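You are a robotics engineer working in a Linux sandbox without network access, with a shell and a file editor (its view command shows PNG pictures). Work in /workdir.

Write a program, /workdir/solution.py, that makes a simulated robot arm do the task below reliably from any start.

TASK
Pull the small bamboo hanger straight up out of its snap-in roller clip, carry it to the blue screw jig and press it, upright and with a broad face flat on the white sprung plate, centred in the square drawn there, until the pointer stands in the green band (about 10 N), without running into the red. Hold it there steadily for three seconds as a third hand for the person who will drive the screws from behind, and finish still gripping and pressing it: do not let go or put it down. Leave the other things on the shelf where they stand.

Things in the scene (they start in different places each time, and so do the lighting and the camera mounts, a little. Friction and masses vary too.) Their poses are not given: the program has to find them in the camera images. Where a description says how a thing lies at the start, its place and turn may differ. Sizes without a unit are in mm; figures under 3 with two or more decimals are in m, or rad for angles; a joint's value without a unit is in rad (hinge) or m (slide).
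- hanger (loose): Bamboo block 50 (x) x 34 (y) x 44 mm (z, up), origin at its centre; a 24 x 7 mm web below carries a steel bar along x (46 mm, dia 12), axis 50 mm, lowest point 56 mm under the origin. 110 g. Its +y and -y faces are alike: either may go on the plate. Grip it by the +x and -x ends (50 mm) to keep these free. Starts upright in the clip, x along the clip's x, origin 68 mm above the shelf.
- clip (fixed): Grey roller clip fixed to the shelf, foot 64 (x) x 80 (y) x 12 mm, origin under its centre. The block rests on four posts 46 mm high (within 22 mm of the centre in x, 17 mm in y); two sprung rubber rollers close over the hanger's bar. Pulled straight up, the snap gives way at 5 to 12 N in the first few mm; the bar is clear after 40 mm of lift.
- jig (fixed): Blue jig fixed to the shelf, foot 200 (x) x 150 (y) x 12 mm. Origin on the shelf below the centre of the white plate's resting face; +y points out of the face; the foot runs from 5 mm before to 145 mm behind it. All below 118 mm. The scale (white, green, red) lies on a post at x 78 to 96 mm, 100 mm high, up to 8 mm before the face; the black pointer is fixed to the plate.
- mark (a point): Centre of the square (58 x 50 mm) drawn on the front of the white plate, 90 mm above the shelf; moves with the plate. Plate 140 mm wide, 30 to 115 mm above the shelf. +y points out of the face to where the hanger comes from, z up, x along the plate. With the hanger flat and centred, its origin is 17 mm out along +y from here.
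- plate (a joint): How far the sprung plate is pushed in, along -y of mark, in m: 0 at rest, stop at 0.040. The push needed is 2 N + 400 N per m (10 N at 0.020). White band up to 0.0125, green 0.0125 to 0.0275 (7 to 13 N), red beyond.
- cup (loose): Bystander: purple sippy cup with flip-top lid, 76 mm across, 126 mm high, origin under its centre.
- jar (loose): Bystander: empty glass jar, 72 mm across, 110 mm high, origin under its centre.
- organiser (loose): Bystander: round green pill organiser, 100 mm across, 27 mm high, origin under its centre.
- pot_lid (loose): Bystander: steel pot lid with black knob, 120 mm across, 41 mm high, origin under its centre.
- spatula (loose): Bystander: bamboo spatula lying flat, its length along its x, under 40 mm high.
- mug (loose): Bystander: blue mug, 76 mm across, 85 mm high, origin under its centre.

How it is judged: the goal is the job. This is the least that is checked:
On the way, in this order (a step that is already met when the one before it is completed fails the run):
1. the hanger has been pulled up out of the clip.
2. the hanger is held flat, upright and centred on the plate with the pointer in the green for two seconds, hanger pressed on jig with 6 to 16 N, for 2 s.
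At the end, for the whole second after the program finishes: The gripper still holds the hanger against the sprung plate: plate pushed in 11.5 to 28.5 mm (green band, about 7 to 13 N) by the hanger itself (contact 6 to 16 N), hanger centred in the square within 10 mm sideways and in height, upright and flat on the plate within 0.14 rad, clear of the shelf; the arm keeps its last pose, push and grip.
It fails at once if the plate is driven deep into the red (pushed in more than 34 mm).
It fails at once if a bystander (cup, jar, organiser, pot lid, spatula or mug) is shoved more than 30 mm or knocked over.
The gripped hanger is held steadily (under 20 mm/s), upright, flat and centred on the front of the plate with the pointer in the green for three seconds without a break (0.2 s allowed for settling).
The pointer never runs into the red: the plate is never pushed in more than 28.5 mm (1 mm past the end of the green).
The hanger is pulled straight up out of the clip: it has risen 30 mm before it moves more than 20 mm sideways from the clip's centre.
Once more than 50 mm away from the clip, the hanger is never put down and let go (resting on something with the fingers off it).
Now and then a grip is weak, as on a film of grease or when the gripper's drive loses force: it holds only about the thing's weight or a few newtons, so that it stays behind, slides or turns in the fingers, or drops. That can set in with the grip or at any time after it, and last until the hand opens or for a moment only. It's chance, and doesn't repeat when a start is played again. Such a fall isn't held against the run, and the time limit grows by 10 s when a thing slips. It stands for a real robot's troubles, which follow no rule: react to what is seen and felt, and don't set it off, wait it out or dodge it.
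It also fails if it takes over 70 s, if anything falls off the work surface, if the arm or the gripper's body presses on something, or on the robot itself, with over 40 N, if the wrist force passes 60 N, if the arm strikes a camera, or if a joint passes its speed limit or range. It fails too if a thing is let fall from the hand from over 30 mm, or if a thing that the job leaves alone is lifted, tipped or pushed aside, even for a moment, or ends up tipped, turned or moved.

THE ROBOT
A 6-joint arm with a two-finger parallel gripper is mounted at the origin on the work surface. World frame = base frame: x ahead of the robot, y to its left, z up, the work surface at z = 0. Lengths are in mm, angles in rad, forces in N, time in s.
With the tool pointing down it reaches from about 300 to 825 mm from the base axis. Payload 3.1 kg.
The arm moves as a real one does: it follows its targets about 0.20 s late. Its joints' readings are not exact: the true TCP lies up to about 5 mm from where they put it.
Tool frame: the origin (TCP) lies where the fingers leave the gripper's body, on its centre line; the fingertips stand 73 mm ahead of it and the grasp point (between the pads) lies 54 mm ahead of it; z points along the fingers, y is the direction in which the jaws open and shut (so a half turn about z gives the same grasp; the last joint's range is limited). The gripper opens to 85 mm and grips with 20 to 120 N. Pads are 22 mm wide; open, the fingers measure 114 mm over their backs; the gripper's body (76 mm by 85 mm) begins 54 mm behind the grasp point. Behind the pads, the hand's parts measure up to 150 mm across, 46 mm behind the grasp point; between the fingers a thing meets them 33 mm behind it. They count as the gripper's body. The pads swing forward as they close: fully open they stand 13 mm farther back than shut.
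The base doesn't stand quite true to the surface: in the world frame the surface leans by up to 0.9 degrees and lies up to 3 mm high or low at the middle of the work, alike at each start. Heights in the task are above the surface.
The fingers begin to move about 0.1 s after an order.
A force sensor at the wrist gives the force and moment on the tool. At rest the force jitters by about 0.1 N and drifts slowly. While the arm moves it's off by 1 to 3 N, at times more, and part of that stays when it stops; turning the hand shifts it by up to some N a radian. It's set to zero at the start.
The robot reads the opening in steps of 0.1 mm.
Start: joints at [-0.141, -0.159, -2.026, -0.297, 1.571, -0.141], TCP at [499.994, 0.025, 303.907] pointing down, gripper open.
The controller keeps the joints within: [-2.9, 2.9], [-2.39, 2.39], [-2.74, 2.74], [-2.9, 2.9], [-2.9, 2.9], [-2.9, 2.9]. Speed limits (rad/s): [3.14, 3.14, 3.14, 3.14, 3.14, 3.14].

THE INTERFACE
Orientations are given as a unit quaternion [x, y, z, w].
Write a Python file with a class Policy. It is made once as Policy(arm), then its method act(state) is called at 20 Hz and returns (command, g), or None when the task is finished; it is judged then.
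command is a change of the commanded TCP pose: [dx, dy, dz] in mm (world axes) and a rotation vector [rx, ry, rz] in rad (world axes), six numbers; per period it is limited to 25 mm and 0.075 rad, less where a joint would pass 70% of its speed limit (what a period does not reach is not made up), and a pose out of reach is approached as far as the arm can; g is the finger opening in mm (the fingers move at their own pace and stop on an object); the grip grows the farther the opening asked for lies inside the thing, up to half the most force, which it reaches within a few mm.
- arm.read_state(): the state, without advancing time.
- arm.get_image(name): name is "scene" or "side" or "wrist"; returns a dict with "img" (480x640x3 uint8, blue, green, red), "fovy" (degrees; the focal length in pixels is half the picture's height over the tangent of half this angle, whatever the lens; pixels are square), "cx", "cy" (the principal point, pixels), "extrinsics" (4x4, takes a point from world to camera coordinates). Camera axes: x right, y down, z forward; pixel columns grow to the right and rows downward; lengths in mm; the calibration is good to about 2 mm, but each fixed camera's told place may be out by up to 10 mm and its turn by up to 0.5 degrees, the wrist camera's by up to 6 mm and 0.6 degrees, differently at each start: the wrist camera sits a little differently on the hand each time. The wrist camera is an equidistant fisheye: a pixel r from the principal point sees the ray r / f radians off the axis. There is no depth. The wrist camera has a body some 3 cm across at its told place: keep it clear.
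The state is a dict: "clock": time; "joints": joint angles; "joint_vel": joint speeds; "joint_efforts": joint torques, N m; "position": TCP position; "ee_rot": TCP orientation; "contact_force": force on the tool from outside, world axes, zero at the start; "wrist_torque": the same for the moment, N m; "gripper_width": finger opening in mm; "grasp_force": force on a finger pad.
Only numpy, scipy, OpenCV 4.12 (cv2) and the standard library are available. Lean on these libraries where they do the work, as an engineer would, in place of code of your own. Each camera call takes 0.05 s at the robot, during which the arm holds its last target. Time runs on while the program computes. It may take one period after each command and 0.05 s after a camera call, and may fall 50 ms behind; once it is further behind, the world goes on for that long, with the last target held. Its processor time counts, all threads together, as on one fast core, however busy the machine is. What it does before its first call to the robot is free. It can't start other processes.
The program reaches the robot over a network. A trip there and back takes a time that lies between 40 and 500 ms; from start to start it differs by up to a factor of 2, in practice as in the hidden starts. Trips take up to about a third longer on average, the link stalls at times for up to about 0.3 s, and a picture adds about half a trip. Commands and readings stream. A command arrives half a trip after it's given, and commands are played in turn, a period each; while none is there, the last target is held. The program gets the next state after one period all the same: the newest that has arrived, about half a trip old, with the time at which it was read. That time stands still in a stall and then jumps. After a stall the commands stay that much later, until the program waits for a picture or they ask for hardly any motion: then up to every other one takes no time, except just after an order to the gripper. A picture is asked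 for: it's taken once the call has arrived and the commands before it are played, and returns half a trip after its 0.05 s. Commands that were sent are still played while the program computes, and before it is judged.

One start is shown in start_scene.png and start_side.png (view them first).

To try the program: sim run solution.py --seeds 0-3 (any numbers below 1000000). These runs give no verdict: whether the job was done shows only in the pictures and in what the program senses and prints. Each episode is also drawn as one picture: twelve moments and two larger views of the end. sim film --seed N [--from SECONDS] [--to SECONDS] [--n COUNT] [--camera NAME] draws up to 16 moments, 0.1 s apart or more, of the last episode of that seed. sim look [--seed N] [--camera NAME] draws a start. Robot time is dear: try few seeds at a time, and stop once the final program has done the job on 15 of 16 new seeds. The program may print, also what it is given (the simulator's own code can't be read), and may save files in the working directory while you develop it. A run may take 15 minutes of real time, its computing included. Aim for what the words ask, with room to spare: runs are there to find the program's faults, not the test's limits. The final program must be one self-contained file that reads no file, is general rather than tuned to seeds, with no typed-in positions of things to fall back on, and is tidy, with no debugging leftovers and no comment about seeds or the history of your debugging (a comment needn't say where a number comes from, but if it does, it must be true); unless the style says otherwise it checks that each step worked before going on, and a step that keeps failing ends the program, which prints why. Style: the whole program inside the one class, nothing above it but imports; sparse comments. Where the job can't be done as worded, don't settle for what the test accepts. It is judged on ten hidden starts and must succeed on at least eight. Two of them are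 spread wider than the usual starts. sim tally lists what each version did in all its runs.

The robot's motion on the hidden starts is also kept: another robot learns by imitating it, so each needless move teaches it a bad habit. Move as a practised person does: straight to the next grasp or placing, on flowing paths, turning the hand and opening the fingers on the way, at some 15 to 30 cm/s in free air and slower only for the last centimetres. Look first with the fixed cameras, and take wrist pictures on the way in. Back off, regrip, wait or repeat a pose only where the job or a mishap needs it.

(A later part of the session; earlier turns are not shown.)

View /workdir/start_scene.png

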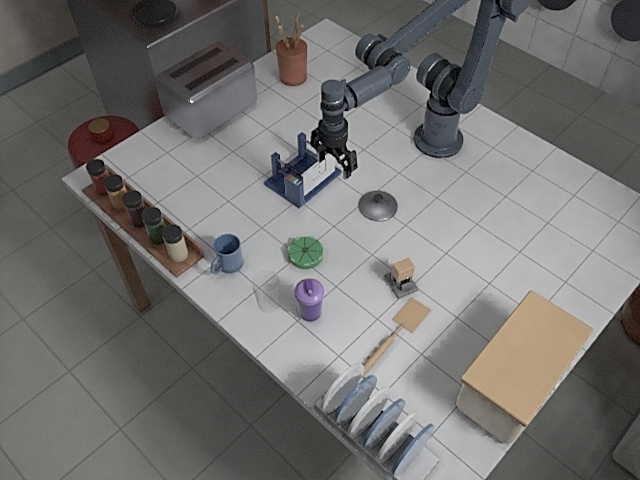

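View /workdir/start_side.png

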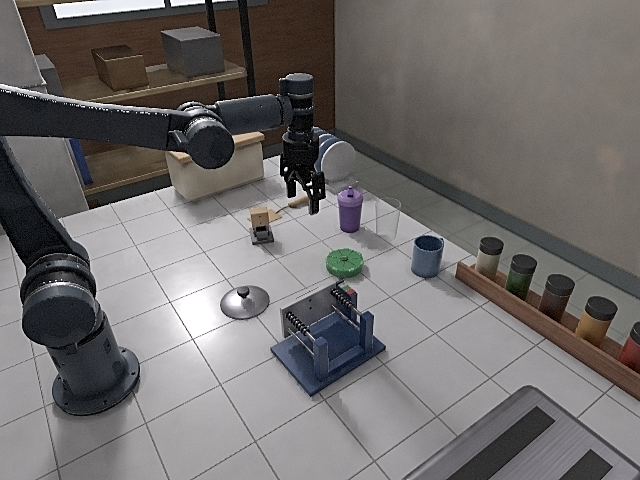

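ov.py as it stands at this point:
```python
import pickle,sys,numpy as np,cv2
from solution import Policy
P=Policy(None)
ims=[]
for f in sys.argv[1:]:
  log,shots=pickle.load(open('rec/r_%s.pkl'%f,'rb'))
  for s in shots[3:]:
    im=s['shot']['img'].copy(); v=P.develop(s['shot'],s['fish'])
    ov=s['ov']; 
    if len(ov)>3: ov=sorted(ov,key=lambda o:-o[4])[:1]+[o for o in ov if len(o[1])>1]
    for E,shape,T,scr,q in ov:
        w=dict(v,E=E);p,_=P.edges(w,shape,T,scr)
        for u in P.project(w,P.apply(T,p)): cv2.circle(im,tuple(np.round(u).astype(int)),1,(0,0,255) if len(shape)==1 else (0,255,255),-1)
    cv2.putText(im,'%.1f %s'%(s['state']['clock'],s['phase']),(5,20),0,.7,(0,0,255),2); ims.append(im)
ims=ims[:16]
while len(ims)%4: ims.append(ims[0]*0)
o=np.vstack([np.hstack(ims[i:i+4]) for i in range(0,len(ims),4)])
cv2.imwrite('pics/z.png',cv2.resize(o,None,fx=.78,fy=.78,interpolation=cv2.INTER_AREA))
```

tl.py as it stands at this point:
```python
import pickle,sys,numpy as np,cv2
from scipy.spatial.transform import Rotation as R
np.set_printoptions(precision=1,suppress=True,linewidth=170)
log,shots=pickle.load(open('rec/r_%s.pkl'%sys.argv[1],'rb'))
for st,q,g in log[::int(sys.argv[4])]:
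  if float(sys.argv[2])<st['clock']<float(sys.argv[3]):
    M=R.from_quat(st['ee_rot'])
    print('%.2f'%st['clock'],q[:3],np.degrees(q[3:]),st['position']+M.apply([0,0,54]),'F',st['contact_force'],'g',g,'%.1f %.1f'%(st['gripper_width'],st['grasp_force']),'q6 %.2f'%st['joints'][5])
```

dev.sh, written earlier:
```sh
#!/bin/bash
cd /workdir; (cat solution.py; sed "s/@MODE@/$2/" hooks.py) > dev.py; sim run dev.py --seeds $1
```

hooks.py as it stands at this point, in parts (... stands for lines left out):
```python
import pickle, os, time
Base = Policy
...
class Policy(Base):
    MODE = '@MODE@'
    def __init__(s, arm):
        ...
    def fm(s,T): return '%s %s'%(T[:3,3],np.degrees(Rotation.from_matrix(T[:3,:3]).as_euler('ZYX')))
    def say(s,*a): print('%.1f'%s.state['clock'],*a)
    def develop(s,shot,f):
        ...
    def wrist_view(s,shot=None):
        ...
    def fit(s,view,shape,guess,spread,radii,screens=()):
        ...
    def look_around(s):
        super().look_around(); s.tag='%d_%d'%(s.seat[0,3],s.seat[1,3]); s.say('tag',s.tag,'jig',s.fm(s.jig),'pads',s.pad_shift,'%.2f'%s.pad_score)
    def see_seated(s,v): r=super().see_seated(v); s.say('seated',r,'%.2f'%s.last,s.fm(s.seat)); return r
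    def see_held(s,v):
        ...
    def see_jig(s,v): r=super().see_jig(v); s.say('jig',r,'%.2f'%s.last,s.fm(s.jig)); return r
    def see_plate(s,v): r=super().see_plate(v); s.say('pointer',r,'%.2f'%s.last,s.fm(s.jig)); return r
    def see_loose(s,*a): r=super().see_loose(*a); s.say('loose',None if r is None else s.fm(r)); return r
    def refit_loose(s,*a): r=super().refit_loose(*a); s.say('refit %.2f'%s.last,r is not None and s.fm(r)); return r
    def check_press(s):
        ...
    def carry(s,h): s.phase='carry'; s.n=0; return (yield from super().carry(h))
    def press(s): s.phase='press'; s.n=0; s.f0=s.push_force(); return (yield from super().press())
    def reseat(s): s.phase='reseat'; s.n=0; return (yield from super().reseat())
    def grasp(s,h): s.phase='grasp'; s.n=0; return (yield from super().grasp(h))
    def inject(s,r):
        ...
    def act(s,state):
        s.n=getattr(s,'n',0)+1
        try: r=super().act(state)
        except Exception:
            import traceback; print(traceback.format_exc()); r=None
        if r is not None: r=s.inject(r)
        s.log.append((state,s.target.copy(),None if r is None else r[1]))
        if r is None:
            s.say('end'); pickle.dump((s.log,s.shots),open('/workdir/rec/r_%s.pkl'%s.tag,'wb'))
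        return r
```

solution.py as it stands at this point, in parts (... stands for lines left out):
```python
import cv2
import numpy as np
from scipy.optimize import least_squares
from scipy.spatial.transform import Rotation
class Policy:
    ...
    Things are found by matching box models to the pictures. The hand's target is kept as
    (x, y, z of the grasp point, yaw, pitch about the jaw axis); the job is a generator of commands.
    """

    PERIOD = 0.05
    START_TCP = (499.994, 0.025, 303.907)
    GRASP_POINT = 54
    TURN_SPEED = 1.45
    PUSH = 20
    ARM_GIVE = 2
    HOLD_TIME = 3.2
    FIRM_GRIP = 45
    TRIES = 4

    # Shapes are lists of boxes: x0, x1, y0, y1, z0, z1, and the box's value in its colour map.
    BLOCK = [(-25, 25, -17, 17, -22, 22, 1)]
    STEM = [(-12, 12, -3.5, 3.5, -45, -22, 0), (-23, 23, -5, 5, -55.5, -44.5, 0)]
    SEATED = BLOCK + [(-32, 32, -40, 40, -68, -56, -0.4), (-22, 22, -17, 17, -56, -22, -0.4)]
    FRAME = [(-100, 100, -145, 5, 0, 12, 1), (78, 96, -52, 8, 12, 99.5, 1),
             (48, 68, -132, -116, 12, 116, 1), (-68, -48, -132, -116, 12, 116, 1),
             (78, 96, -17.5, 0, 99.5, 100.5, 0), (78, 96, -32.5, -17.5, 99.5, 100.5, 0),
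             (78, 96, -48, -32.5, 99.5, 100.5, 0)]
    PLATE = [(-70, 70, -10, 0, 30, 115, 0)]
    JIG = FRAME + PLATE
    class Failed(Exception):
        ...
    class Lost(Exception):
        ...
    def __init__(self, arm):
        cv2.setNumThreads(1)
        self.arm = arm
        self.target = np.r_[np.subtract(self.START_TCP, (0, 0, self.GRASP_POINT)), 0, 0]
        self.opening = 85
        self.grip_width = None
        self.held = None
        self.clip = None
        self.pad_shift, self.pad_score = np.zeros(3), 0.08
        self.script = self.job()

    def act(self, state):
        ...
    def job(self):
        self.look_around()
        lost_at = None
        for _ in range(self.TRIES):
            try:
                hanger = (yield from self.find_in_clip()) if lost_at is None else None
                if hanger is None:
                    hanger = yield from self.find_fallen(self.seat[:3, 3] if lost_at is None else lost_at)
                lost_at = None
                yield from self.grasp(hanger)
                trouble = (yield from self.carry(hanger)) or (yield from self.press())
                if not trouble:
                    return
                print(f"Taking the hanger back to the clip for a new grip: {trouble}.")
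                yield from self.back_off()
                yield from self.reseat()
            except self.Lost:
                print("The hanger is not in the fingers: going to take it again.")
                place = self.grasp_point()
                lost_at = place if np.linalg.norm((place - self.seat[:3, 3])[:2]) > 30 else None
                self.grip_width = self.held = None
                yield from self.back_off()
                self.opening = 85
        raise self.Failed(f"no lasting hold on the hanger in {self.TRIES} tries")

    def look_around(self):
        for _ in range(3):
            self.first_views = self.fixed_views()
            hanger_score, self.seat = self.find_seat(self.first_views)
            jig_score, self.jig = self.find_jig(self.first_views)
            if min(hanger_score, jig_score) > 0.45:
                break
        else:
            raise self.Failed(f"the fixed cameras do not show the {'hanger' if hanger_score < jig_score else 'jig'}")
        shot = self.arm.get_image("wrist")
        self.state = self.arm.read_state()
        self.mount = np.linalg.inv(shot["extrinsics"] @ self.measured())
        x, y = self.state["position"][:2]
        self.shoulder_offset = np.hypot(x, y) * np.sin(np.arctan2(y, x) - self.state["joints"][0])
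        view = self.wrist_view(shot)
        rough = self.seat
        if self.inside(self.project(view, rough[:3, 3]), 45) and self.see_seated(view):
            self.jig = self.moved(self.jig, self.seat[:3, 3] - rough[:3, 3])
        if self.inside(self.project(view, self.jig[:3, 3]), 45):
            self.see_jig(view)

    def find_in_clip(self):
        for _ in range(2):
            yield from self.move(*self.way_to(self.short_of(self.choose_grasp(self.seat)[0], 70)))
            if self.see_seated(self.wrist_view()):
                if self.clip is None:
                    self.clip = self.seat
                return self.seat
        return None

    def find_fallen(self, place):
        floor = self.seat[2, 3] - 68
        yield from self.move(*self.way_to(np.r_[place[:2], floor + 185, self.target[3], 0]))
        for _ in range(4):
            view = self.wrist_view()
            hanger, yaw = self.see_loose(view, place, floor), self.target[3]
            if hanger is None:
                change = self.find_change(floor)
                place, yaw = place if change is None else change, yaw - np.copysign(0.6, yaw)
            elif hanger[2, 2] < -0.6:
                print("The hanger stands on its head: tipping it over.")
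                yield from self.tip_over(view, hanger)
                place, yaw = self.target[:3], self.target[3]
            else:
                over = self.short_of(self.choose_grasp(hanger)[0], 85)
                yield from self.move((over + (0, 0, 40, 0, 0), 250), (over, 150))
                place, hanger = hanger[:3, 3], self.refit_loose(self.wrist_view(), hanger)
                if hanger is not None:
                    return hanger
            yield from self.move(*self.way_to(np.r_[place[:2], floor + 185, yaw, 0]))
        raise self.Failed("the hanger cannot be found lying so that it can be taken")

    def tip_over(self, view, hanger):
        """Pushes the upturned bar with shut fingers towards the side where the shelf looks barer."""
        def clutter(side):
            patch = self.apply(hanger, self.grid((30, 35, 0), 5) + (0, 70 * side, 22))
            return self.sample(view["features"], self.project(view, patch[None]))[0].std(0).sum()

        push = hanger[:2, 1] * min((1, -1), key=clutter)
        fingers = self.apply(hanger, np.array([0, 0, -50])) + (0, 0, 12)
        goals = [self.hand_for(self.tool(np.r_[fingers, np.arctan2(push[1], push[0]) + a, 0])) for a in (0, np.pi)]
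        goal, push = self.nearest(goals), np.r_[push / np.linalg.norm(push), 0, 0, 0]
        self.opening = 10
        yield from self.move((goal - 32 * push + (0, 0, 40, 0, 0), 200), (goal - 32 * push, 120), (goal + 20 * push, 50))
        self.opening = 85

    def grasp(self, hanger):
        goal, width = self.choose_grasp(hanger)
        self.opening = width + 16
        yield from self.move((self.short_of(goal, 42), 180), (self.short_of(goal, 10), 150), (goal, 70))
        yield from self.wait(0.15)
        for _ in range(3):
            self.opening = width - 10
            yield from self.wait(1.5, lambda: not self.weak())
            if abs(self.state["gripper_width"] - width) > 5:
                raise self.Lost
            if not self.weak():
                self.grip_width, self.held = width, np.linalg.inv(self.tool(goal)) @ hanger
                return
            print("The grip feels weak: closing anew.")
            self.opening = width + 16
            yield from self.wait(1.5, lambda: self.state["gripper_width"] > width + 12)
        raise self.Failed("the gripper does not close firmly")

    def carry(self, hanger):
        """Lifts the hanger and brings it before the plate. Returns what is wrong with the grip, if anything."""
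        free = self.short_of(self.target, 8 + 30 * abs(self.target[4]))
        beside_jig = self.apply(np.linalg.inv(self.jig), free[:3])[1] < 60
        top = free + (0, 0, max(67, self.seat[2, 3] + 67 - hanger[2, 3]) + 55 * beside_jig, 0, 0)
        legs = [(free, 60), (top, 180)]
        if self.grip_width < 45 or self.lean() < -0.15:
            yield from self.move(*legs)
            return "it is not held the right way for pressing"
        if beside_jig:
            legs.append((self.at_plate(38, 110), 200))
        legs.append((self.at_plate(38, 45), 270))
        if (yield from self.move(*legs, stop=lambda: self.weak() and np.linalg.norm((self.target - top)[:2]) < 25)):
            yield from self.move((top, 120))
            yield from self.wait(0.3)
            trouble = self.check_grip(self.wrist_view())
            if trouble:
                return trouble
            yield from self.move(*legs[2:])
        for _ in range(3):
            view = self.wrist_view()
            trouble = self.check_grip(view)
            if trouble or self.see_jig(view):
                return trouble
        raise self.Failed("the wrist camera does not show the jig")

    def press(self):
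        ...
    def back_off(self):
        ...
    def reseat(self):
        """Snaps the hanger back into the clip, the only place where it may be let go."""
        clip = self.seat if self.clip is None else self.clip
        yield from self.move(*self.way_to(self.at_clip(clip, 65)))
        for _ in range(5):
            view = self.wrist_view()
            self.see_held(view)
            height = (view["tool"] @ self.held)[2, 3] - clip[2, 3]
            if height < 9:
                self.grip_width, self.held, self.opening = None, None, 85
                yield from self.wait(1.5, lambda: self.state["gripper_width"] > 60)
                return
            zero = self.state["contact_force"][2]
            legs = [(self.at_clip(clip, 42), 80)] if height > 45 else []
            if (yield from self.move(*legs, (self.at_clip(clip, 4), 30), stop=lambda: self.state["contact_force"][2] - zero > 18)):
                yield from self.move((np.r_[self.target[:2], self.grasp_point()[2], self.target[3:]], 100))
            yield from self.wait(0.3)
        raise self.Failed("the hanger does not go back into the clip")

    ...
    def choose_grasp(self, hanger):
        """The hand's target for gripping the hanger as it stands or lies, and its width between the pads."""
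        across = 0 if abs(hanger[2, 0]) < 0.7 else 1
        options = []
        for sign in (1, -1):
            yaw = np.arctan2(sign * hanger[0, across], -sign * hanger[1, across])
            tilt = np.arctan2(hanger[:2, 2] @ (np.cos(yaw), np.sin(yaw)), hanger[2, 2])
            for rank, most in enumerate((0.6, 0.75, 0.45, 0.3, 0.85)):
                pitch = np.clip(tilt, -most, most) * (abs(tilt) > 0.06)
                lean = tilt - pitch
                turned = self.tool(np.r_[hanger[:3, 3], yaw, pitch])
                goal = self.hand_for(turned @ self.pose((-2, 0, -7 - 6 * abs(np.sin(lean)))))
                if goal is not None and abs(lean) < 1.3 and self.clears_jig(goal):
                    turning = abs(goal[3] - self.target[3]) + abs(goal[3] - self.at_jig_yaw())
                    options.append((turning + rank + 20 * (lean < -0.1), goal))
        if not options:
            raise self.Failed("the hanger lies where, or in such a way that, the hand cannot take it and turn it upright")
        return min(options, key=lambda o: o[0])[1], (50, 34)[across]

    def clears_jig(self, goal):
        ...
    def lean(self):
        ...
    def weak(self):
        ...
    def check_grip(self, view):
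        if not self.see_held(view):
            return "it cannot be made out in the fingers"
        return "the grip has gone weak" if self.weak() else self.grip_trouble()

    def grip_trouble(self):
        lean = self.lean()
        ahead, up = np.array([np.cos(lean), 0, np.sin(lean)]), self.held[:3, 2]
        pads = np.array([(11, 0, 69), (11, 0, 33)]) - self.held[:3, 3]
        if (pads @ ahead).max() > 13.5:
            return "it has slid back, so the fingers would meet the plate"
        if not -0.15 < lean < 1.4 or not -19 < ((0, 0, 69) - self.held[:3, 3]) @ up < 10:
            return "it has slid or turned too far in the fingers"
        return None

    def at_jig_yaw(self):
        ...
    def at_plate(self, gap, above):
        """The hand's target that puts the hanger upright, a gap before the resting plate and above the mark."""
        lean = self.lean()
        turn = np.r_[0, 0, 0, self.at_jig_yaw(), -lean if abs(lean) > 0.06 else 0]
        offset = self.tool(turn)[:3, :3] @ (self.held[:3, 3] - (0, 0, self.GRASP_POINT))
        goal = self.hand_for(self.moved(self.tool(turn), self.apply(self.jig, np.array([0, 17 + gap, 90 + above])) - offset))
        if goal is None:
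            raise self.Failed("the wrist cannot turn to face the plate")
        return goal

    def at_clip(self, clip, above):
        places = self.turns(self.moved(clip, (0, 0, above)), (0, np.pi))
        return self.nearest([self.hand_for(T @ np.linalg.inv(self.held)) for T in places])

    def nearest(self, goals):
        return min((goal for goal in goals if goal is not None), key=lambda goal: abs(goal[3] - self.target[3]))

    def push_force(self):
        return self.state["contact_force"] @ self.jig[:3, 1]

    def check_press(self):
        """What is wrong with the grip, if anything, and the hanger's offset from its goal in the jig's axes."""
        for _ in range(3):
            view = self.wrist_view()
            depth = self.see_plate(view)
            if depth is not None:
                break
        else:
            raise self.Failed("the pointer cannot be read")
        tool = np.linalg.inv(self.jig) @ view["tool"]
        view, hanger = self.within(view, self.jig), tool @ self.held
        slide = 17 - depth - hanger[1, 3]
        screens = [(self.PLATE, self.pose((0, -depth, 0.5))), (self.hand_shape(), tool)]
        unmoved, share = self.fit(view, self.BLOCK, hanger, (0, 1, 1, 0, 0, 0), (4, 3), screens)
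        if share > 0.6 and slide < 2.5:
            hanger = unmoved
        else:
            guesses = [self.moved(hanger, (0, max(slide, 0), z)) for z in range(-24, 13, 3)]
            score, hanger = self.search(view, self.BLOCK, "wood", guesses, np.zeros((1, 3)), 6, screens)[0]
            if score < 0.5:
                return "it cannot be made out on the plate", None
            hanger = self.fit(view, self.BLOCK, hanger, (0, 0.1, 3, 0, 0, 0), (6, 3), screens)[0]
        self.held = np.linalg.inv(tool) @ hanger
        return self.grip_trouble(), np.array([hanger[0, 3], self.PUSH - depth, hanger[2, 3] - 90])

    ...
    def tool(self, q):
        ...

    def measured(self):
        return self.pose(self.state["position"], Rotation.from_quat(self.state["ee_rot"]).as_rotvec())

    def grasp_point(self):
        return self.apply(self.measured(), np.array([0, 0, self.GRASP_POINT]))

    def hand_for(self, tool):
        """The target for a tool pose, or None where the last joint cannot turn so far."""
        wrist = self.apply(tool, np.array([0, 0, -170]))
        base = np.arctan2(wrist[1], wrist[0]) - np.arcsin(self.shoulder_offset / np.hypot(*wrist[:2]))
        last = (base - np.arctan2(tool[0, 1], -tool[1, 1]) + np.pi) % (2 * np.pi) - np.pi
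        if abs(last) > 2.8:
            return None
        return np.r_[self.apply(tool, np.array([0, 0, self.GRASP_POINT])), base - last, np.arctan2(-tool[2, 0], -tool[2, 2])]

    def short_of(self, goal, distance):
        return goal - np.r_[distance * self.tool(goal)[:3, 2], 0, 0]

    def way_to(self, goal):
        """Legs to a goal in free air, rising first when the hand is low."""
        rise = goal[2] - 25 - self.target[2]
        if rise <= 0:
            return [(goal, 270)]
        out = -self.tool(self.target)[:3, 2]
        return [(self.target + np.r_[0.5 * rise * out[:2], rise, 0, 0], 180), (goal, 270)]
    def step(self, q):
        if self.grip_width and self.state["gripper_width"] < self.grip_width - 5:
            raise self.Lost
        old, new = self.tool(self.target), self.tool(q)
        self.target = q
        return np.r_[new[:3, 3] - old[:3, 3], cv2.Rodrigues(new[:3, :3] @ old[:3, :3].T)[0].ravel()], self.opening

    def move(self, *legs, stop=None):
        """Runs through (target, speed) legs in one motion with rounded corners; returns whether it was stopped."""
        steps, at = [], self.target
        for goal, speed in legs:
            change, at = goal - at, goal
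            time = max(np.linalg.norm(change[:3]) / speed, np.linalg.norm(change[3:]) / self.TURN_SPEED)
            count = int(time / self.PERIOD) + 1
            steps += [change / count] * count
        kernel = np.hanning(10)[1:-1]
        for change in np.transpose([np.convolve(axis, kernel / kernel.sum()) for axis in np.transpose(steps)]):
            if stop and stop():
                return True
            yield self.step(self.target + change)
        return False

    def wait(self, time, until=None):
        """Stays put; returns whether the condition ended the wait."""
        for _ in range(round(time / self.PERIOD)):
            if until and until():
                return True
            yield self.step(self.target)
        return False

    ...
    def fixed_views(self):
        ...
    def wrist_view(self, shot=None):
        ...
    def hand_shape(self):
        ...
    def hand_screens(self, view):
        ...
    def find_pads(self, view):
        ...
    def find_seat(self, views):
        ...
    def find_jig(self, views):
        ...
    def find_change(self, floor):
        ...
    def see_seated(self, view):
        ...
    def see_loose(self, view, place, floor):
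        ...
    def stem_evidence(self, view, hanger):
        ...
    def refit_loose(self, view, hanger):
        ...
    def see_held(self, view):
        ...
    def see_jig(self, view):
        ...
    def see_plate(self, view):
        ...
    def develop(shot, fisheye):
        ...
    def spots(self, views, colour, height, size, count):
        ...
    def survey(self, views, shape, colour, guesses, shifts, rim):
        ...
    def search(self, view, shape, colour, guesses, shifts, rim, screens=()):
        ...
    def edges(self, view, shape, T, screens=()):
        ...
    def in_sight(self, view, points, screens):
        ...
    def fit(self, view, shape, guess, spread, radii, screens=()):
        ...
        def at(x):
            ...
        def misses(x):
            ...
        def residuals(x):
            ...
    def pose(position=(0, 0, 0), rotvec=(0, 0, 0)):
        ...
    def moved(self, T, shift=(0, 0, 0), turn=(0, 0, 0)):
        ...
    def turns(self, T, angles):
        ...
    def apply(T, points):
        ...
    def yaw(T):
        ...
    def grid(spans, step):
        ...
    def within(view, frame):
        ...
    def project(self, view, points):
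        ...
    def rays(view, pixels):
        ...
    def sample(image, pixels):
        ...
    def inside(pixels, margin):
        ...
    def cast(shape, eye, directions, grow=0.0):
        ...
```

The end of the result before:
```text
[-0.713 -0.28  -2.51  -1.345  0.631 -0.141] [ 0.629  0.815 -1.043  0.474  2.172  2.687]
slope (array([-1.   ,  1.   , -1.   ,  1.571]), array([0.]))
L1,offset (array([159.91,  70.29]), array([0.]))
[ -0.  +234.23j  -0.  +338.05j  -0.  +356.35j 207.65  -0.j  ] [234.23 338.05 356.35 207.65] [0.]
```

```bash
cd /workdir; python3 - <<'E'
s=open('solution.py').read()
def rep(a,b,n=1):
    global s
    assert s.count(a)>=1,a
    s=s.replace(a,b)
def between(a,b,new):
    global s
    i=s.index(a);j=s.index(b,i);s=s[:i]+new+s[j:]
rep('    TURN_SPEED = 1.45\n','    SHOULDER_OFFSET, WRIST_LINK, WRIST_TO_TCP = 70.3, 207.7, 159.9\n')
between('        x, y = self.state["position"][:2]\n','        view = self.wrist_view(shot)','')
rep('        self.opening = 85\n        self.grip_width = None','        self.commanded = self.tool(self.target)\n        self.opening = 85\n        self.grip_width = None')
between('    def hand_for','    def short_of','''    def hand_for(self, tool):
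        """The target for a tool pose, or None if the last joint cannot turn so far or the forearm would hang low."""
        wrist = self.apply(tool, np.array([0, 0, -self.WRIST_TO_TCP]))
        base = np.arctan2(wrist[1], wrist[0]) - np.arcsin(self.SHOULDER_OFFSET / np.hypot(*wrist[:2]))
        link = np.cross(tool[:3, 2], (-np.sin(base), np.cos(base), 0))
        link /= np.linalg.norm(link)
        last = np.arctan2(-link @ tool[:3, 1], link @ tool[:3, 0])
        if abs(last) > 2.8 or wrist[2] - self.WRIST_LINK * link[2] < 140:
            return None
        yaw = np.arctan2(tool[0, 1], -tool[1, 1])
        yaw += 2 * np.pi * round((base - last - yaw) / (2 * np.pi))
        return np.r_[self.apply(tool, np.array([0, 0, self.GRASP_POINT])), yaw, np.arctan2(-tool[2, 0], -tool[2, 2])]

''')
rep('''        old, new = self.tool(self.target), self.tool(q)
        self.target = q
''','''        old, new = self.commanded, self.tool(q)
        self.target, self.commanded = q, new
''')
rep('''            change, at = goal - at, goal
            time = max(np.linalg.norm(change[:3]) / speed, np.linalg.norm(change[3:]) / self.TURN_SPEED)
            count = int(time / self.PERIOD) + 1
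            steps += [change / count] * count
''','''            change, swing = goal - at, np.arctan2(goal[1], goal[0]) - np.arctan2(at[1], at[0])
            turn_speed = 1.45 if max(abs(at[4]), abs(goal[4])) < 0.15 else 0.85
            time = max(np.linalg.norm(change[:3]) / speed, np.linalg.norm(change[3:]) / turn_speed, abs(swing - change[3]) / 1.9)
            count, at = int(time / self.PERIOD) + 1, goal
            steps += [change / count] * count
''')
rep('''    def wait(self''','''    def settle(self):
        """Lets the arm come to rest and makes up any motion that the controller has cut short."""
        yield from self.wait(0.7)
        yield from self.wait(1, lambda: np.abs(self.state["joint_vel"]).max() < 0.02)
        lag = np.linalg.inv(self.commanded) @ self.measured()
        if np.linalg.norm(lag[:3, 3]) > 5 or Rotation.from_matrix(lag[:3, :3]).magnitude() > 0.03:
            goal, actual = self.target, self.measured()
            self.target = np.r_[self.grasp_point(), goal[3:]]
            self.commanded = actual
            yield from self.move((goal, 100))
            yield from self.wait(0.5)

    def wait(self''')
rep('''(over, 150))
''','''(over, 150))
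                yield from self.settle()
''')
rep('''        self.opening = width + 16
        yield from self.move((self.short_of(goal, 42), 180), (self.short_of(goal, 10), 150), (goal, 70))
''','''        pace = 1 if abs(goal[4]) < 0.15 else 0.5
        self.opening = width + 20
        yield from self.move((self.short_of(goal, 42), 180 * pace), (self.short_of(goal, 10), 150 * pace), (goal, 70 * pace))
''')
rep('''            self.opening = width + 16
''','''            self.opening = width + 20
''')
rep('if self.grip_width < 45 or self.lean() < -0.15:','if not self.can_press():')
rep('''        return "the grip has gone weak" if self.weak() else self.grip_trouble()
''','''        if self.weak():
            return "the grip has gone weak"
        return self.grip_trouble() if self.can_press() else "it is not held the right way for pressing"

    def can_press(self):
        ends = self.at_plate(38, 45), self.at_plate(-self.PUSH, 0)
        return self.grip_width > 45 and -0.15 < self.lean() < 1.4 and all(goal is not None for goal in ends)
''')
rep('if not -0.15 < lean < 1.4 or not -19','if not -19')
rep('"it has slid or turned too far in the fingers"','"it has slid too far along the fingers"')
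between('        goal = self.hand_for(self.moved(self.tool(turn)','    def at_clip','''        return self.hand_for(self.moved(self.tool(turn), self.apply(self.jig, np.array([0, 17 + gap, 90 + above])) - offset))

''')
rep('''        return min((goal for goal in goals if goal is not None), key=lambda goal: abs(goal[3] - self.target[3]))
''','''        goals = [goal for goal in goals if goal is not None]
        if not goals:
            raise self.Failed("the arm cannot turn the hand as needed")
        return min(goals, key=lambda goal: abs(goal[3] - self.target[3]))
''')
rep('''        yield from self.move(*self.way_to(self.at_clip(clip, 65)))
''','''        self.nearest([self.at_clip(clip, 0)])
        yield from self.move(*self.way_to(self.at_clip(clip, 0) + (0, 0, 65, 0, 0)))
        yield from self.settle()
''')
rep("        self.nearest([self.at_clip(clip, 0)])\n","")
rep('''            legs = [(self.at_clip(clip, 42), 80)] if height > 45 else []
            if (yield from self.move(*legs, (self.at_clip(clip, 4), 30), stop''','''            goal = self.at_clip(clip)
            legs = [(goal + (0, 0, 38, 0, 0), 80)] if height > 45 else []
            if (yield from self.move(*legs, (goal, 30), stop''')
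rep('self.at_clip(clip, 0) + (0, 0, 65, 0, 0)','self.at_clip(clip) + (0, 0, 62, 0, 0)')
rep('def at_clip(self, clip, above):','def at_clip(self, clip):')
rep('self.moved(clip, (0, 0, above))','self.moved(clip, (0, 0, 4))')
rep('abs(lean) < 1.3 and','abs(lean) < 1.35 and')
rep('(0.6, 0.75, 0.45, 0.3, 0.85)','(0.6, 0.75, 0.45, 0.35, 0.27, 0.85)')
open('solution.py','w').write(s)
h=open('hooks.py').read()
h=h.replace("        if r is None:\n            s.say('end');","        if r is None or (s.inj and len(s.log)%10==0):\n            r is None and s.say('end');")
h=h.replace("    def check_press","    def settle(s):\n        g=super().settle()\n        for i,x in enumerate(g):\n            if i==13: s.say('settle',s.grasp_point()-s.target[:3],np.degrees(s.target[3:]))\n            yield x\n    def check_press")
open('hooks.py','w').write(h)
E
python3 - <<'E'
import pickle,numpy as np
from solution import *
P=Policy(None);np.set_printoptions(precision=2,suppress=True)
for st,q,g in pickle.load(open('rec/r_464_207.pkl','rb'))[0][::25]:
    P.state=st;print(P.hand_for(P.tool(q))-q if P.hand_for(P.tool(q)) is not None else None,q[3:],st['joints'][5].round(2))
E
./dev.sh 6-6 carry:20:4:58; ./dev.sh 10-11 carry:26:4:58
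```

```text
[ 0. -0.  0.  0. -0.] [-0.  0.] -0.14
[ 0.  0.  0.  0. -0.] [-1.58  0.  ] 1.03
[ 0.  0.  0.  0. -0.] [-1.83  0.  ] 2.1
[ 0.  0.  0.  0. -0.] [-1.83  0.  ] 2.1
[ 0.  0.  0.  0. -0.] [-1.8  0. ] 1.72
[0. 0. 0. 0. 0.] [-1.91  0.43] 1.81
[0. 0. 0. 0. 0.] [-1.93  0.6 ] 1.47
[ 0.  0. -0.  0.  0.] [-1.93  0.6 ] 1.58
[ 0.  0.  0.  0. -0.] [-1.9   0.28] 1.54
[ 0.  0.  0. -0.  0.] [-1.79 -0.96] 1.97
[0. 0. 0. 0. 0.] [-1.8  -0.95] 1.83
[0. 0. 0. 0. 0.] [-1.8  -0.95] 1.73
[0. 0. 0. 0. 0.] [-1.8  -0.95] 1.73
[0. 0. 0. 0. 0.] [-1.8  -0.95] 1.73
seed 6: ran (25.72 s, 2.04 s of it while the program computed)
  peaks (forces smoothed over 0.04 s; joint_speed as a share of its limit): {'wrist_N': 12.67, 'joint_speed': 0.56}
  printed:
    1.3 jig True 0.87 [ 432.3 -280.3   -9.8] [16.  -0.2 -0.1]
    1.3 tag 590_264 jig [ 432.3 -280.3   -9.8] [16.  -0.2 -0.1] pads [-1.9  1.9 -7.4] 0.19
    3.3 seated True 0.89 [580.1 257.3  54.7] [172.7   0.    0. ]
    6.0 INJECT
    The hanger is not in the fingers: going to take it again.
    8.0 loose [425.6  86.6   4.6] [-61.8   0.2 179.5]
    The hanger stands on its head: tipping it over.
    12.2 loose [463.1 102.2   0.7] [ -62.8   -4.5 -148.7]
    The hanger stands on its head: tipping it over.
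    16.3 loose [481.1 115.1   7.1] [119.1   0.7 179.2]
    The hanger stands on its head: tipping it over.
    20.4 loose [512.7 134.1  -3.2] [ -59.6    3.  -158.5]
    The hanger stands on its head: tipping it over.
    Stopped: the hanger cannot be found lying so that it can be taken
    24.2 end
seed 6 drawn, picture: /workdir/pics/film_24_6.png
1 run
seed 10: ran (26.08 s, 0.62 s of it while the program computed)
  peaks (forces smoothed over 0.04 s; joint_speed as a share of its limit): {'wrist_N': 9.48, 'joint_speed': 0.53}
  printed:
    1.1 seated True 0.84 [455.5 153.6  51.4] [154.6   0.    0. ]
    1.1 jig True 0.80 [ 526.5 -164.9  -12.6] [-7.7 -0.2  0.1]
    1.1 tag 455_153 jig [ 526.5 -164.9  -12.6] [-7.7 -0.2  0.1] pads [-5.3 -3.8 -1.4] 0.18
    3.4 seated True 0.82 [457.5 148.7  55.8] [156.   0.   0.]
    6.4 INJECT
    The hanger is not in the fingers: going to take it again.
    8.4 loose [637.4 -70.4  11.4] [60.1  0.3 87.4]
    11.6 settle [0.4 0.1 1. ] [-29.9  34.4]
    12.1 refit 0.96 [636.1 -69.1  11. ] [61.8 -0.8 88.4]
    18.5 held True 1.00 [ 0.8  0.  67.7] was [ 2.  -0.  65.9] lean 54.6
    18.5 jig True 0.78 [ 526.2 -167.3   -5.3] [-7.5 -0.3  0.2]
    21.1 pointer 19.16888740346664 0.82 [ 527.8 -167.1   -6.5] [-8.2 -0.2  0.2]
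    21.1 check (None, array([-0.7,  0.8,  1.2])) 0.99 held [ 0.6  0.  67.6] F 10.2 grip 66
    24.7 pointer 19.139389638731334 0.77 [ 527.8 -167.3   -6.8] [-8.3 -0.2  0.1]
    24.7 check (None, array([-0.8,  0.9,  1.5])) 0.99 held [ 0.6  0.  67.6] F 10.2 grip 66
    24.7 end
seed 11: ran (44.64 s, 1.11 s of it while the program computed)
  peaks (forces smoothed over 0.04 s; joint_speed as a share of its limit): {'wrist_N': 11.81, 'joint_speed': 0.6}
  printed:
    1.2 jig True 0.83 [ 535.3 -288.8    0.3] [ 0.  -0.2 -0.2]
    1.2 tag 438_298 jig [ 535.3 -288.8    0.3] [ 0.  -0.2 -0.2] pads [-10.2  -0.1   5.3] 0.13
    3.6 seated True 0.89 [434.3 297.5  55.5] [147.9   0.    0. ]
    6.7 INJECT
    The hanger is not in the fingers: going to take it again.
    8.9 loose [537.2  75.1   7.1] [-66.9  88.3 -26.8]
    12.3 settle [ 0.6 -0.9  1.1] [-40.2  34.4]
    12.7 refit 0.99 [531.9  74.8  14.9] [-62.2  88.8 -23.6]
    Taking the hanger back to the clip for a new grip: it is not held the right way for pressing.
    21.7 settle [ 0.4 -0.5  1.7] [148.4 -54.5]
    22.3 held True 1.00 [ 2.9  0.2 62.6] was [ 2.  -0.  65.9] lean 55.0
    25.1 held True 1.00 [ 2.9  0.1 62.5] was [ 2.9  0.2 62.6] lean 55.1
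    28.9 seated True 0.93 [436.9 295.   53.9] [146.8   0.    0. ]
    34.0 held True 0.96 [ 0.7  0.3 61.4] was [ 2. -0. 61.] lean -3.0
    34.0 jig True 0.62 [ 529.7 -287.6   -6.3] [ 1.4  0.1 -0.3]
    36.7 pointer 23.570792105210295 0.77 [ 533.2 -283.8   -7.1] [ 0.6 -0.2 -0. ]
    36.7 check (None, array([-1. , -3.6,  1. ])) 0.89 held [ 1.2  0.3 60.7] F 12.3 grip 65
    38.1 pointer 24.113388107669085 0.78 [ 534.1 -283.7   -7.9] [ 0.3 -0.7 -0.2]
    38.1 check (None, array([-1.1, -4.1,  2.2])) 1.00 held [ 1.5  0.3 60.3] F 12.0 grip 65
    39.4 pointer 21.348820515289933 0.75 [ 533.7 -283.7   -7.4] [ 0.3 -0.6 -0.1]
    39.4 check (None, array([ 1.1, -1.3,  1. ])) 0.97 held [ 1.8  0.3 60. ] F 10.9 grip 65
    43.1 pointer 21.335493484705772 0.75 [ 533.7 -283.7   -7.3] [ 0.3 -0.6 -0.1]
    43.1 check (None, array([ 1.1, -1.3,  1.2])) 0.97 held [ 2.   0.3 59.7] F 10.8 grip 65
    43.1 end
seed 10 drawn, picture: /workdir/pics/film_26_10.png
seed 11 drawn, picture: /workdir/pics/film_26_11.png
2 run
```

```bash
cd /workdir; sim film --seed 6 --from 9.8 --to 12.4 --n 16 --camera wrist; python3 ov.py 438_298; python3 tl.py 590_264 9 12 2
```

View /workdir/pics/part_2_6.png

View /workdir/pics/z.png

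```text
picture: /workdir/pics/part_2_6.png
9.03 [434.9  89.5 123.8] [-134.4    0. ] [515.1 130.2 159.9] F [ 2.5 -5.5  0.3] g 10 29.0 0.0 q6 1.81
9.14 [418.7  81.6 116.1] [-142.    0.] [499.2 122.4 152.7] F [ 1.6 -5.2 -0. ] g 10 11.8 0.0 q6 1.93
9.22 [405.5  75.1 107.7] [-148.2    0. ] [486.  115.9 146.7] F [ 1.7 -7.6 -0.1] g 10 10.0 0.0 q6 2.02
9.34 [399.   72.   97.7] [-151.2    0. ] [467.2 106.5 138.2] F [ 1.9 -6.5 -1.2] g 10 10.0 0.0 q6 2.16
9.44 [397.8  71.4  86.6] [-151.8    0. ] [450.9  98.4 130.8] F [ 0.8 -6.5 -0.7] g 10 10.0 0.0 q6 2.28
9.54 [398.2  71.6  75.9] [-151.8    0. ] [434.7  90.4 123.3] F [-0.7 -7.3 -0.3] g 10 10.0 0.0 q6 2.40
9.59 [399.9  72.5  69. ] [-151.8    0. ] [427.1  86.6 119.5] F [-0.1 -7.5 -0.5] g 10 10.0 0.0 q6 2.45
9.74 [403.3  74.4  66.7] [-151.8    0. ] [409.6  78.  106.5] F [-1.5 -8.2  0.2] g 10 10.0 0.0 q6 2.58
9.81 [407.7  76.7  66.6] [-151.8    0. ] [405.7  75.8 101.2] F [-1.  -8.   0.5] g 10 10.0 0.0 q6 2.61
9.94 [412.   79.   66.6] [-151.8    0. ] [402.3  73.9  88. ] F [-1.7 -7.5 -0.6] g 10 10.0 0.0 q6 2.64
10.03 [416.4  81.4  66.6] [-151.8    0. ] [402.   73.8  79.7] F [-1.2 -7.6 -0.7] g 10 10.0 0.0 q6 2.65
10.13 [420.7  83.7  66.6] [-151.8    0. ] [403.4  73.8  73.6] F [-0.8 -7.5  0.2] g 10 10.0 0.0 q6 2.65
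10.24 [425.1  86.1  66.6] [-151.8    0. ] [403.3  74.   67.4] F [-1.9 -8.  -0.6] g 10 10.0 0.0 q6 2.66
10.33 [429.5  88.4  66.6] [-151.8    0. ] [406.7  75.4  66. ] F [-1.5 -7.8 -0.8] g 10 10.0 0.0 q6 2.66
10.43 [433.8  90.7  66.6] [-151.8    0. ] [411.6  77.9  66.2] F [-1.5 -7.6 -0.9] g 10 10.0 0.0 q6 2.67
10.48 [438.1  93.1  66.6] [-151.8    0. ] [413.9  79.2  66.3] F [-1.9 -7.2 -0.1] g 10 10.0 0.3 q6 2.67
10.63 [441.6  94.9  66.6] [-151.8    0. ] [420.7  83.2  66.4] F [-1.7 -8.2 -0.4] g 10 10.0 0.2 q6 2.68
10.74 [443.3  95.8  66.6] [-151.8    0. ] [425.4  85.9  66.5] F [-1.4 -7.7 -1.1] g 10 10.0 0.1 q6 2.69
10.82 [443.7  96.   66.6] [-151.8    0. ] [427.9  87.3  66.6] F [-1.6 -7.9 -0.9] g 10 10.0 0.1 q6 2.69
10.93 [443.7  96.   67.8] [-151.8    0. ] [431.7  89.3  66.8] F [-2.1 -7.8 -0.6] g 85 10.0 0.1 q6 2.69
11.02 [443.7  96.   74.8] [-151.8    0. ] [435.2  91.1  67.1] F [-1.8 -7.6 -0.5] g 85 10.0 0.1 q6 2.70
11.10 [443.7  96.   89.1] [-151.8    0. ] [438.6  92.8  67.4] F [-1.7 -7.7 -0.6] g 85 10.0 0.1 q6 2.70
11.22 [443.7  96.  106.6] [-151.8    0. ] [441.9  94.6  67.1] F [-1.4 -7.7 -0.2] g 85 10.0 0.1 q6 2.70
11.33 [443.7  96.  124.6] [-151.8    0. ] [442.9  95.4  67. ] F [-1.5 -7.6 -0.7] g 85 18.3 0.1 q6 2.71
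11.43 [443.7  96.  143.5] [-151.8    0. ] [442.5  95.6  66.9] F [-1.6 -7.4 -1.4] g 85 32.0 0.0 q6 2.71
11.51 [443.7  96.  160.7] [-151.8    0. ] [442.2  95.   71. ] F [-1.3 -7.6 -0.7] g 85 44.5 0.0 q6 2.71
11.63 [443.7  96.  169.9] [-151.8    0. ] [443.3  93.8  85.9] F [-0.8 -8.4 -0.9] g 85 62.9 0.0 q6 2.71
11.73 [443.7  96.  171.7] [-151.8    0. ] [443.8  93.9 101.5] F [-1.  -7.4 -0.9] g 85 76.8 0.0 q6 2.71
```

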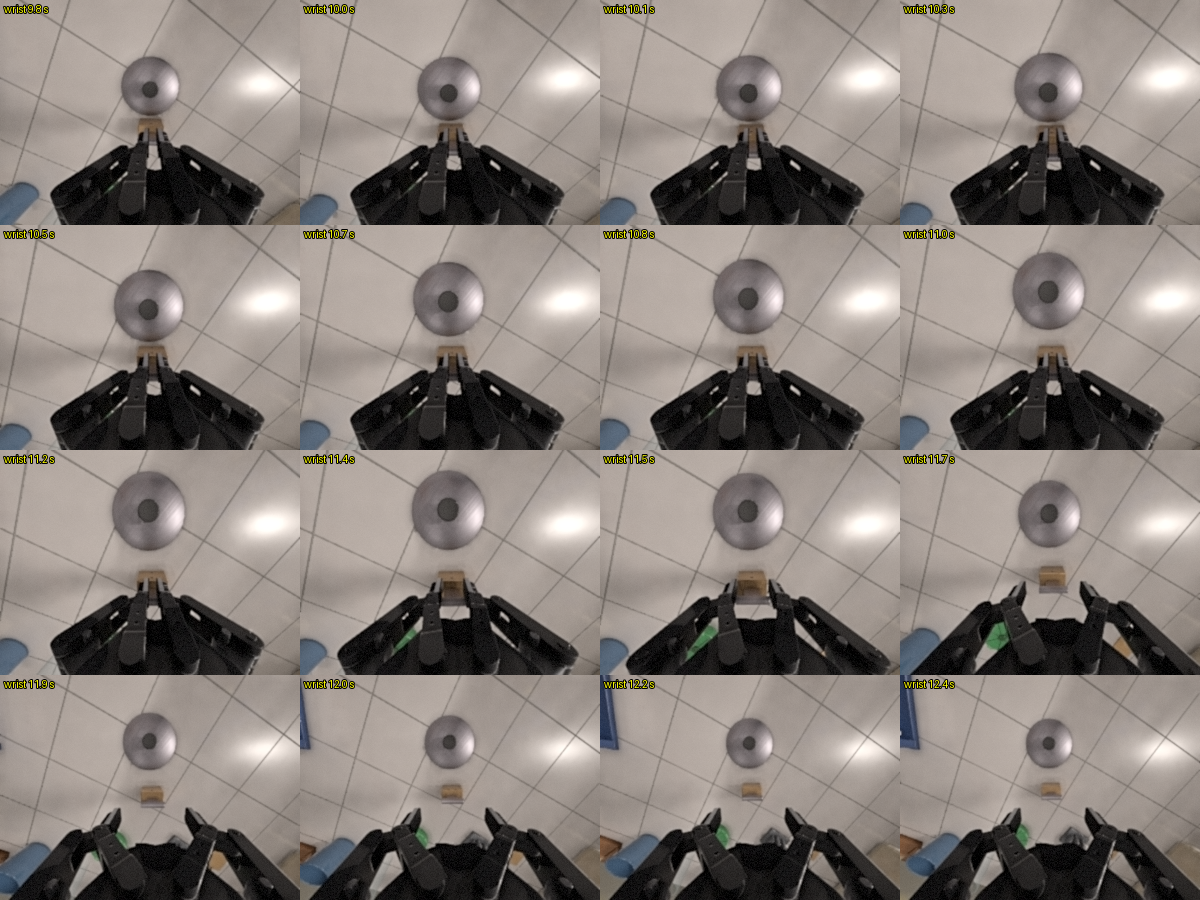

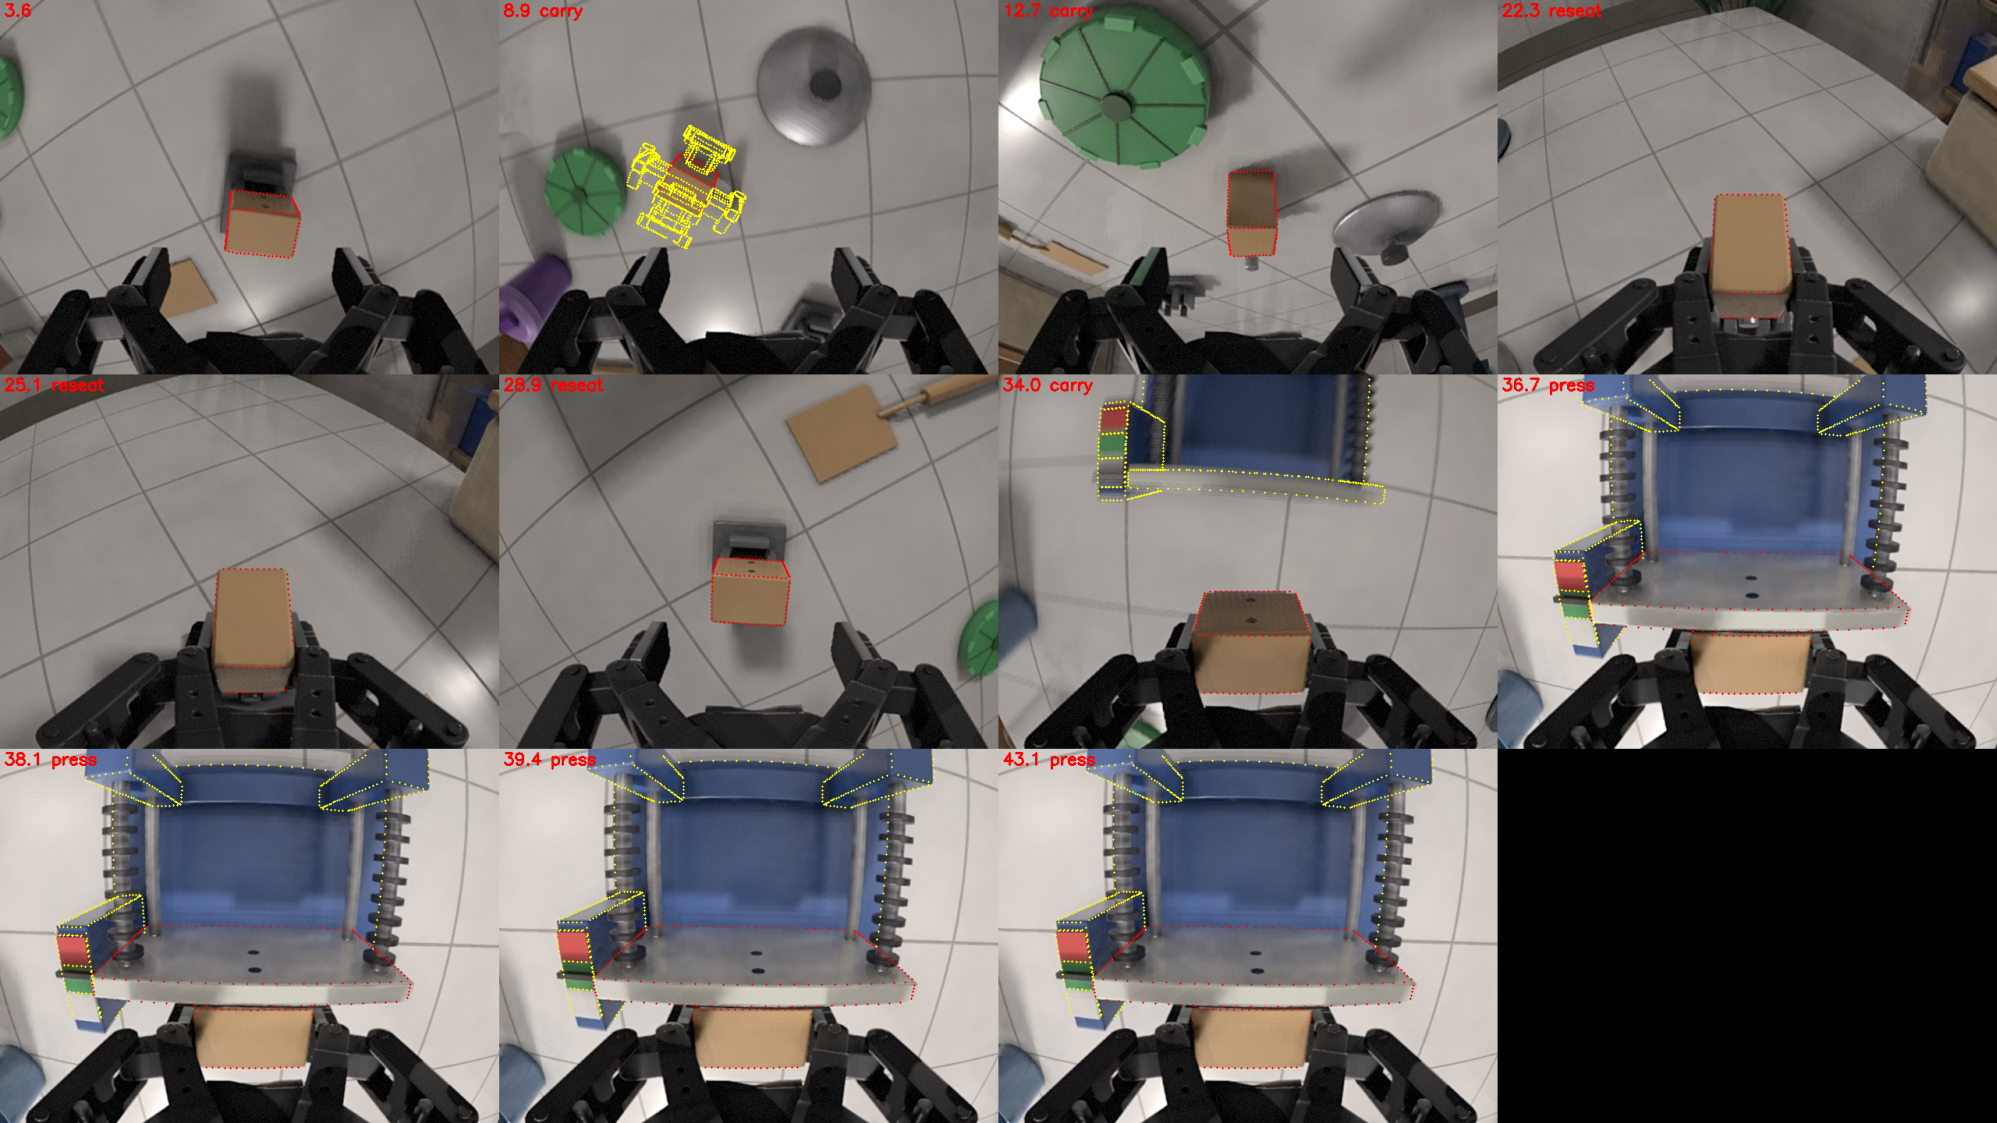

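```bash
cd /workdir; python3 - <<'E'
s=open('solution.py').read()
def rep(a,b,n=1):
    global s
    assert s.count(a)>=1,a
    s=s.replace(a,b)
def between(a,b,new):
    global s
    i=s.index(a);j=s.index(b,i);s=s[:i]+new+s[j:]
between('    def tip_over','    def grasp(','''    def roll_over(self, view, hanger, floor):
        """Pinches the upturned bar and rolls the block over an edge, towards the side where the shelf looks barer."""
        def clutter(side):
            patch = self.apply(hanger, self.grid((30, 35, 0), 5) + (0, 70 * side, 22))
            return self.sample(view["features"], self.project(view, patch[None]))[0].std(0).sum()

        ahead = hanger[:2, 1] * min((1, -1), key=clutter)
        heading = np.arctan2(ahead[1], ahead[0])
        edge = self.pose((*hanger[:2, 3], floor + 3), (0, 0, heading)) @ self.pose((17, 0, 0))
        pinches = [self.pose((-17, 0, 73), (0, -0.35, 0)) @ self.tool(np.array([0, 0, 0, a, 0])) for a in (0, np.pi)]
        arcs = [[self.hand_for(edge @ self.pose(rotvec=(0, a, 0)) @ pinch) for a in (0, 0.35, 0.7)] for pinch in pinches]
        arcs = [arc for arc in arcs if all(goal is not None for goal in arc)]
        if not arcs:
            raise self.Failed("the hanger stands on its head where the arm cannot roll it over")
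        start, *rest = min(arcs, key=lambda arc: abs(arc[0][3] - self.target[3]))
        yield from self.move((self.short_of(start, 50), 200), (start, 80))
        yield from self.wait(0.3)
        self.opening = 40
        yield from self.wait(1.5, lambda: not self.weak())
        yield from self.move(*[(goal, 80) for goal in rest])
        yield from self.wait(0.3)
        self.opening = 85
        yield from self.wait(0.4)

''')
rep('tipping it over','rolling it on to a face')
rep('self.tip_over(view, hanger)','self.roll_over(view, hanger, floor)')
rep('ARM_GIVE = 2','ARM_GIVE = 1')
rep('''        kernel = np.hanning''','''        if ease:
            steps[-2:] = [np.mean(steps[-2:], axis=0) * len(steps[-2:]) / 5] * 5
        kernel = np.hanning''')
rep('def move(self, *legs, stop=None):','def move(self, *legs, ease=False, stop=None):')
rep('''        """Runs through (target, speed) legs in one motion with rounded corners; returns whether it was stopped."""''','''        """Runs through (target, speed) legs in one motion with rounded corners; returns whether it was stopped.
        ease: arrive gently, so that a picture taken there is sharp."""''')
rep('self.choose_grasp(self.seat)[0], 70)))','self.choose_grasp(self.seat)[0], 70)), ease=True)')
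rep('self.target[3], 0]))\n        for _ in range(4)','self.target[3], 0]), ease=True)\n        for _ in range(4)')
rep('floor + 185, yaw, 0]))','floor + 185, yaw, 0]), ease=True)')
rep('''        if (yield from self.move(*legs, stop=lambda: self.weak() and np.linalg.norm((self.target - top)[:2]) < 25)):''','''        if (yield from self.move(*legs, ease=True, stop=lambda: self.weak() and np.hypot(*(self.target - top)[:2]) < 25)):''')
rep('self.move(*legs[2:])','self.move(*legs[2:], ease=True)')
open('solution.py','w').write(s)
h=open('hooks.py').read()
h=h.replace("s.fm(s.seat)); return r","s.fm(s.seat),'pads',s.pad_shift,'%.2f'%s.pad_score); return r")
open('hooks.py','w').write(h)
E
./dev.sh 6-6 carry:20:4:58; ./dev.sh 12-13 carry:38:4:58
```

```text
seed 6: ran (37.23 s, 1.33 s of it while the program computed)
  peaks (forces smoothed over 0.04 s; joint_speed as a share of its limit): {'wrist_N': 18.05, 'joint_speed': 0.56}
  printed:
    1.3 jig True 0.85 [ 432.3 -280.3   -9.8] [16.  -0.2 -0.1]
    1.3 tag 590_264 jig [ 432.3 -280.3   -9.8] [16.  -0.2 -0.1] pads [-1.9  1.9 -7.4] 0.19
    3.4 seated True 0.85 [580.  257.1  54.7] [171.9   0.    0. ] pads [-1.9  1.9 -7.4] 0.19
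    6.1 INJECT
    The hanger is not in the fingers: going to take it again.
    8.3 loose [507.9  95.9   4.9] [-173.5   -1.6 -102.3]
    11.1 settle [ 0.2 -1.   0.5] [-83.5  34.4]
    11.5 refit 0.95 [508.9  99.    7. ] [-173.9   -0.   -89.1]
    Taking the hanger back to the clip for a new grip: it is not held the right way for pressing.
    18.2 settle [-1.   0.9  2. ] [-98.1 -54.7]
    18.9 held True 0.99 [ 2.6 -0.1 63.8] was [ 2.   0.  65.9] lean 54.7
    21.6 held True 0.99 [ 2.8 -0.1 63.7] was [ 2.6 -0.1 63.8] lean 54.5
    24.4 seated True 0.84 [581.  256.9  54.1] [171.6   0.    0. ] pads [-1.9  1.9 -7.4] 0.19
    29.5 held True 0.94 [ 1.4  0.  60.7] was [ 2. -0. 61.] lean -2.8
    29.5 jig True 0.81 [ 434.2 -278.1   -9.8] [15.5 -0.2  0.2]
    32.2 pointer 20.167836235566256 0.67 [ 433.3 -279.    -7.3] [15.9 -0.   0.1]
    32.2 check (None, array([ 3.8, -0.2, -2.5])) 0.91 held [ 1.6  0.  60.6] F 10.7 grip 64
    35.8 pointer 20.18942017500143 0.66 [ 433.3 -279.2   -7.4] [15.9 -0.  -0.1]
    35.8 check (None, array([ 3.8, -0.2, -2.3])) 0.86 held [ 1.7  0.  60.4] F 10.6 grip 64
    35.8 end
seed 6 drawn, picture: /workdir/pics/film_27_6.png
1 run
seed 12: stopped at 22.17 s: the arm or the gripper's body pressed on something with over 40 N (arm upper on table_c0) (22.17 s, 0.9 s of it while the program computed)
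  peaks (forces smoothed over 0.04 s; joint_speed as a share of its limit): {'wrist_N': 36.83, 'joint_speed': 0.66}
  printed:
    1.3 jig True 0.78 [589.3 -92.9  -9.5] [ 1.2 -0.3  0. ]
    1.3 tag 522_364 jig [589.3 -92.9  -9.5] [ 1.2 -0.3  0. ] pads [-0.  -0.3 -6.4] 0.18
    4.0 seated True 0.79 [525.  362.7  52.2] [157.6   0.    0. ] pads [-0.  -0.4 -5.9] 0.19
    7.6 INJECT
    The hanger is not in the fingers: going to take it again.
    10.0 loose [722.5 -66.1  11.3] [103.   88.   96.9]
    13.9 settle [-34.4   4.5  -7. ] [ 6.1 34.4]
    15.8 refit 1.00 [714.8 -66.6  17.7] [ 3.2 88.3 -2.6]
    Taking the hanger back to the clip for a new grip: it is not held the right way for pressing.
seed 13: ran (11.93 s, 0.91 s of it while the program computed)
  peaks (forces smoothed over 0.04 s; joint_speed as a share of its limit): {'wrist_N': 5.44, 'joint_speed': 0.6}
  printed:
    1.5 seated True 0.96 [441.7 282.   51.3] [-15.8   0.    0. ] pads [-2.6  3.  -3.1] 0.17
    1.5 jig True 0.75 [ 627.2 -122.8   -7.5] [14.1 -0.4 -0.4]
    1.5 tag 441_281 jig [ 627.2 -122.8   -7.5] [14.1 -0.4 -0.4] pads [-2.6  3.  -3.1] 0.17
    4.0 seated True 0.80 [440.2 273.1  56. ] [-16.4   0.    0. ] pads [-2.9  3.  -3.8] 0.20
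    7.5 INJECT
    The hanger is not in the fingers: going to take it again.
    9.9 loose [693.4 -61.5   6.5] [-92.2  -0.7 -83.6]
    Stopped: the hanger lies where, or in such a way that, the hand cannot take it and turn it upright
    9.9 end
seed 12 drawn, picture: /workdir/pics/film_29_12.png
seed 13 drawn, picture: /workdir/pics/film_29_13.png
2 run
```

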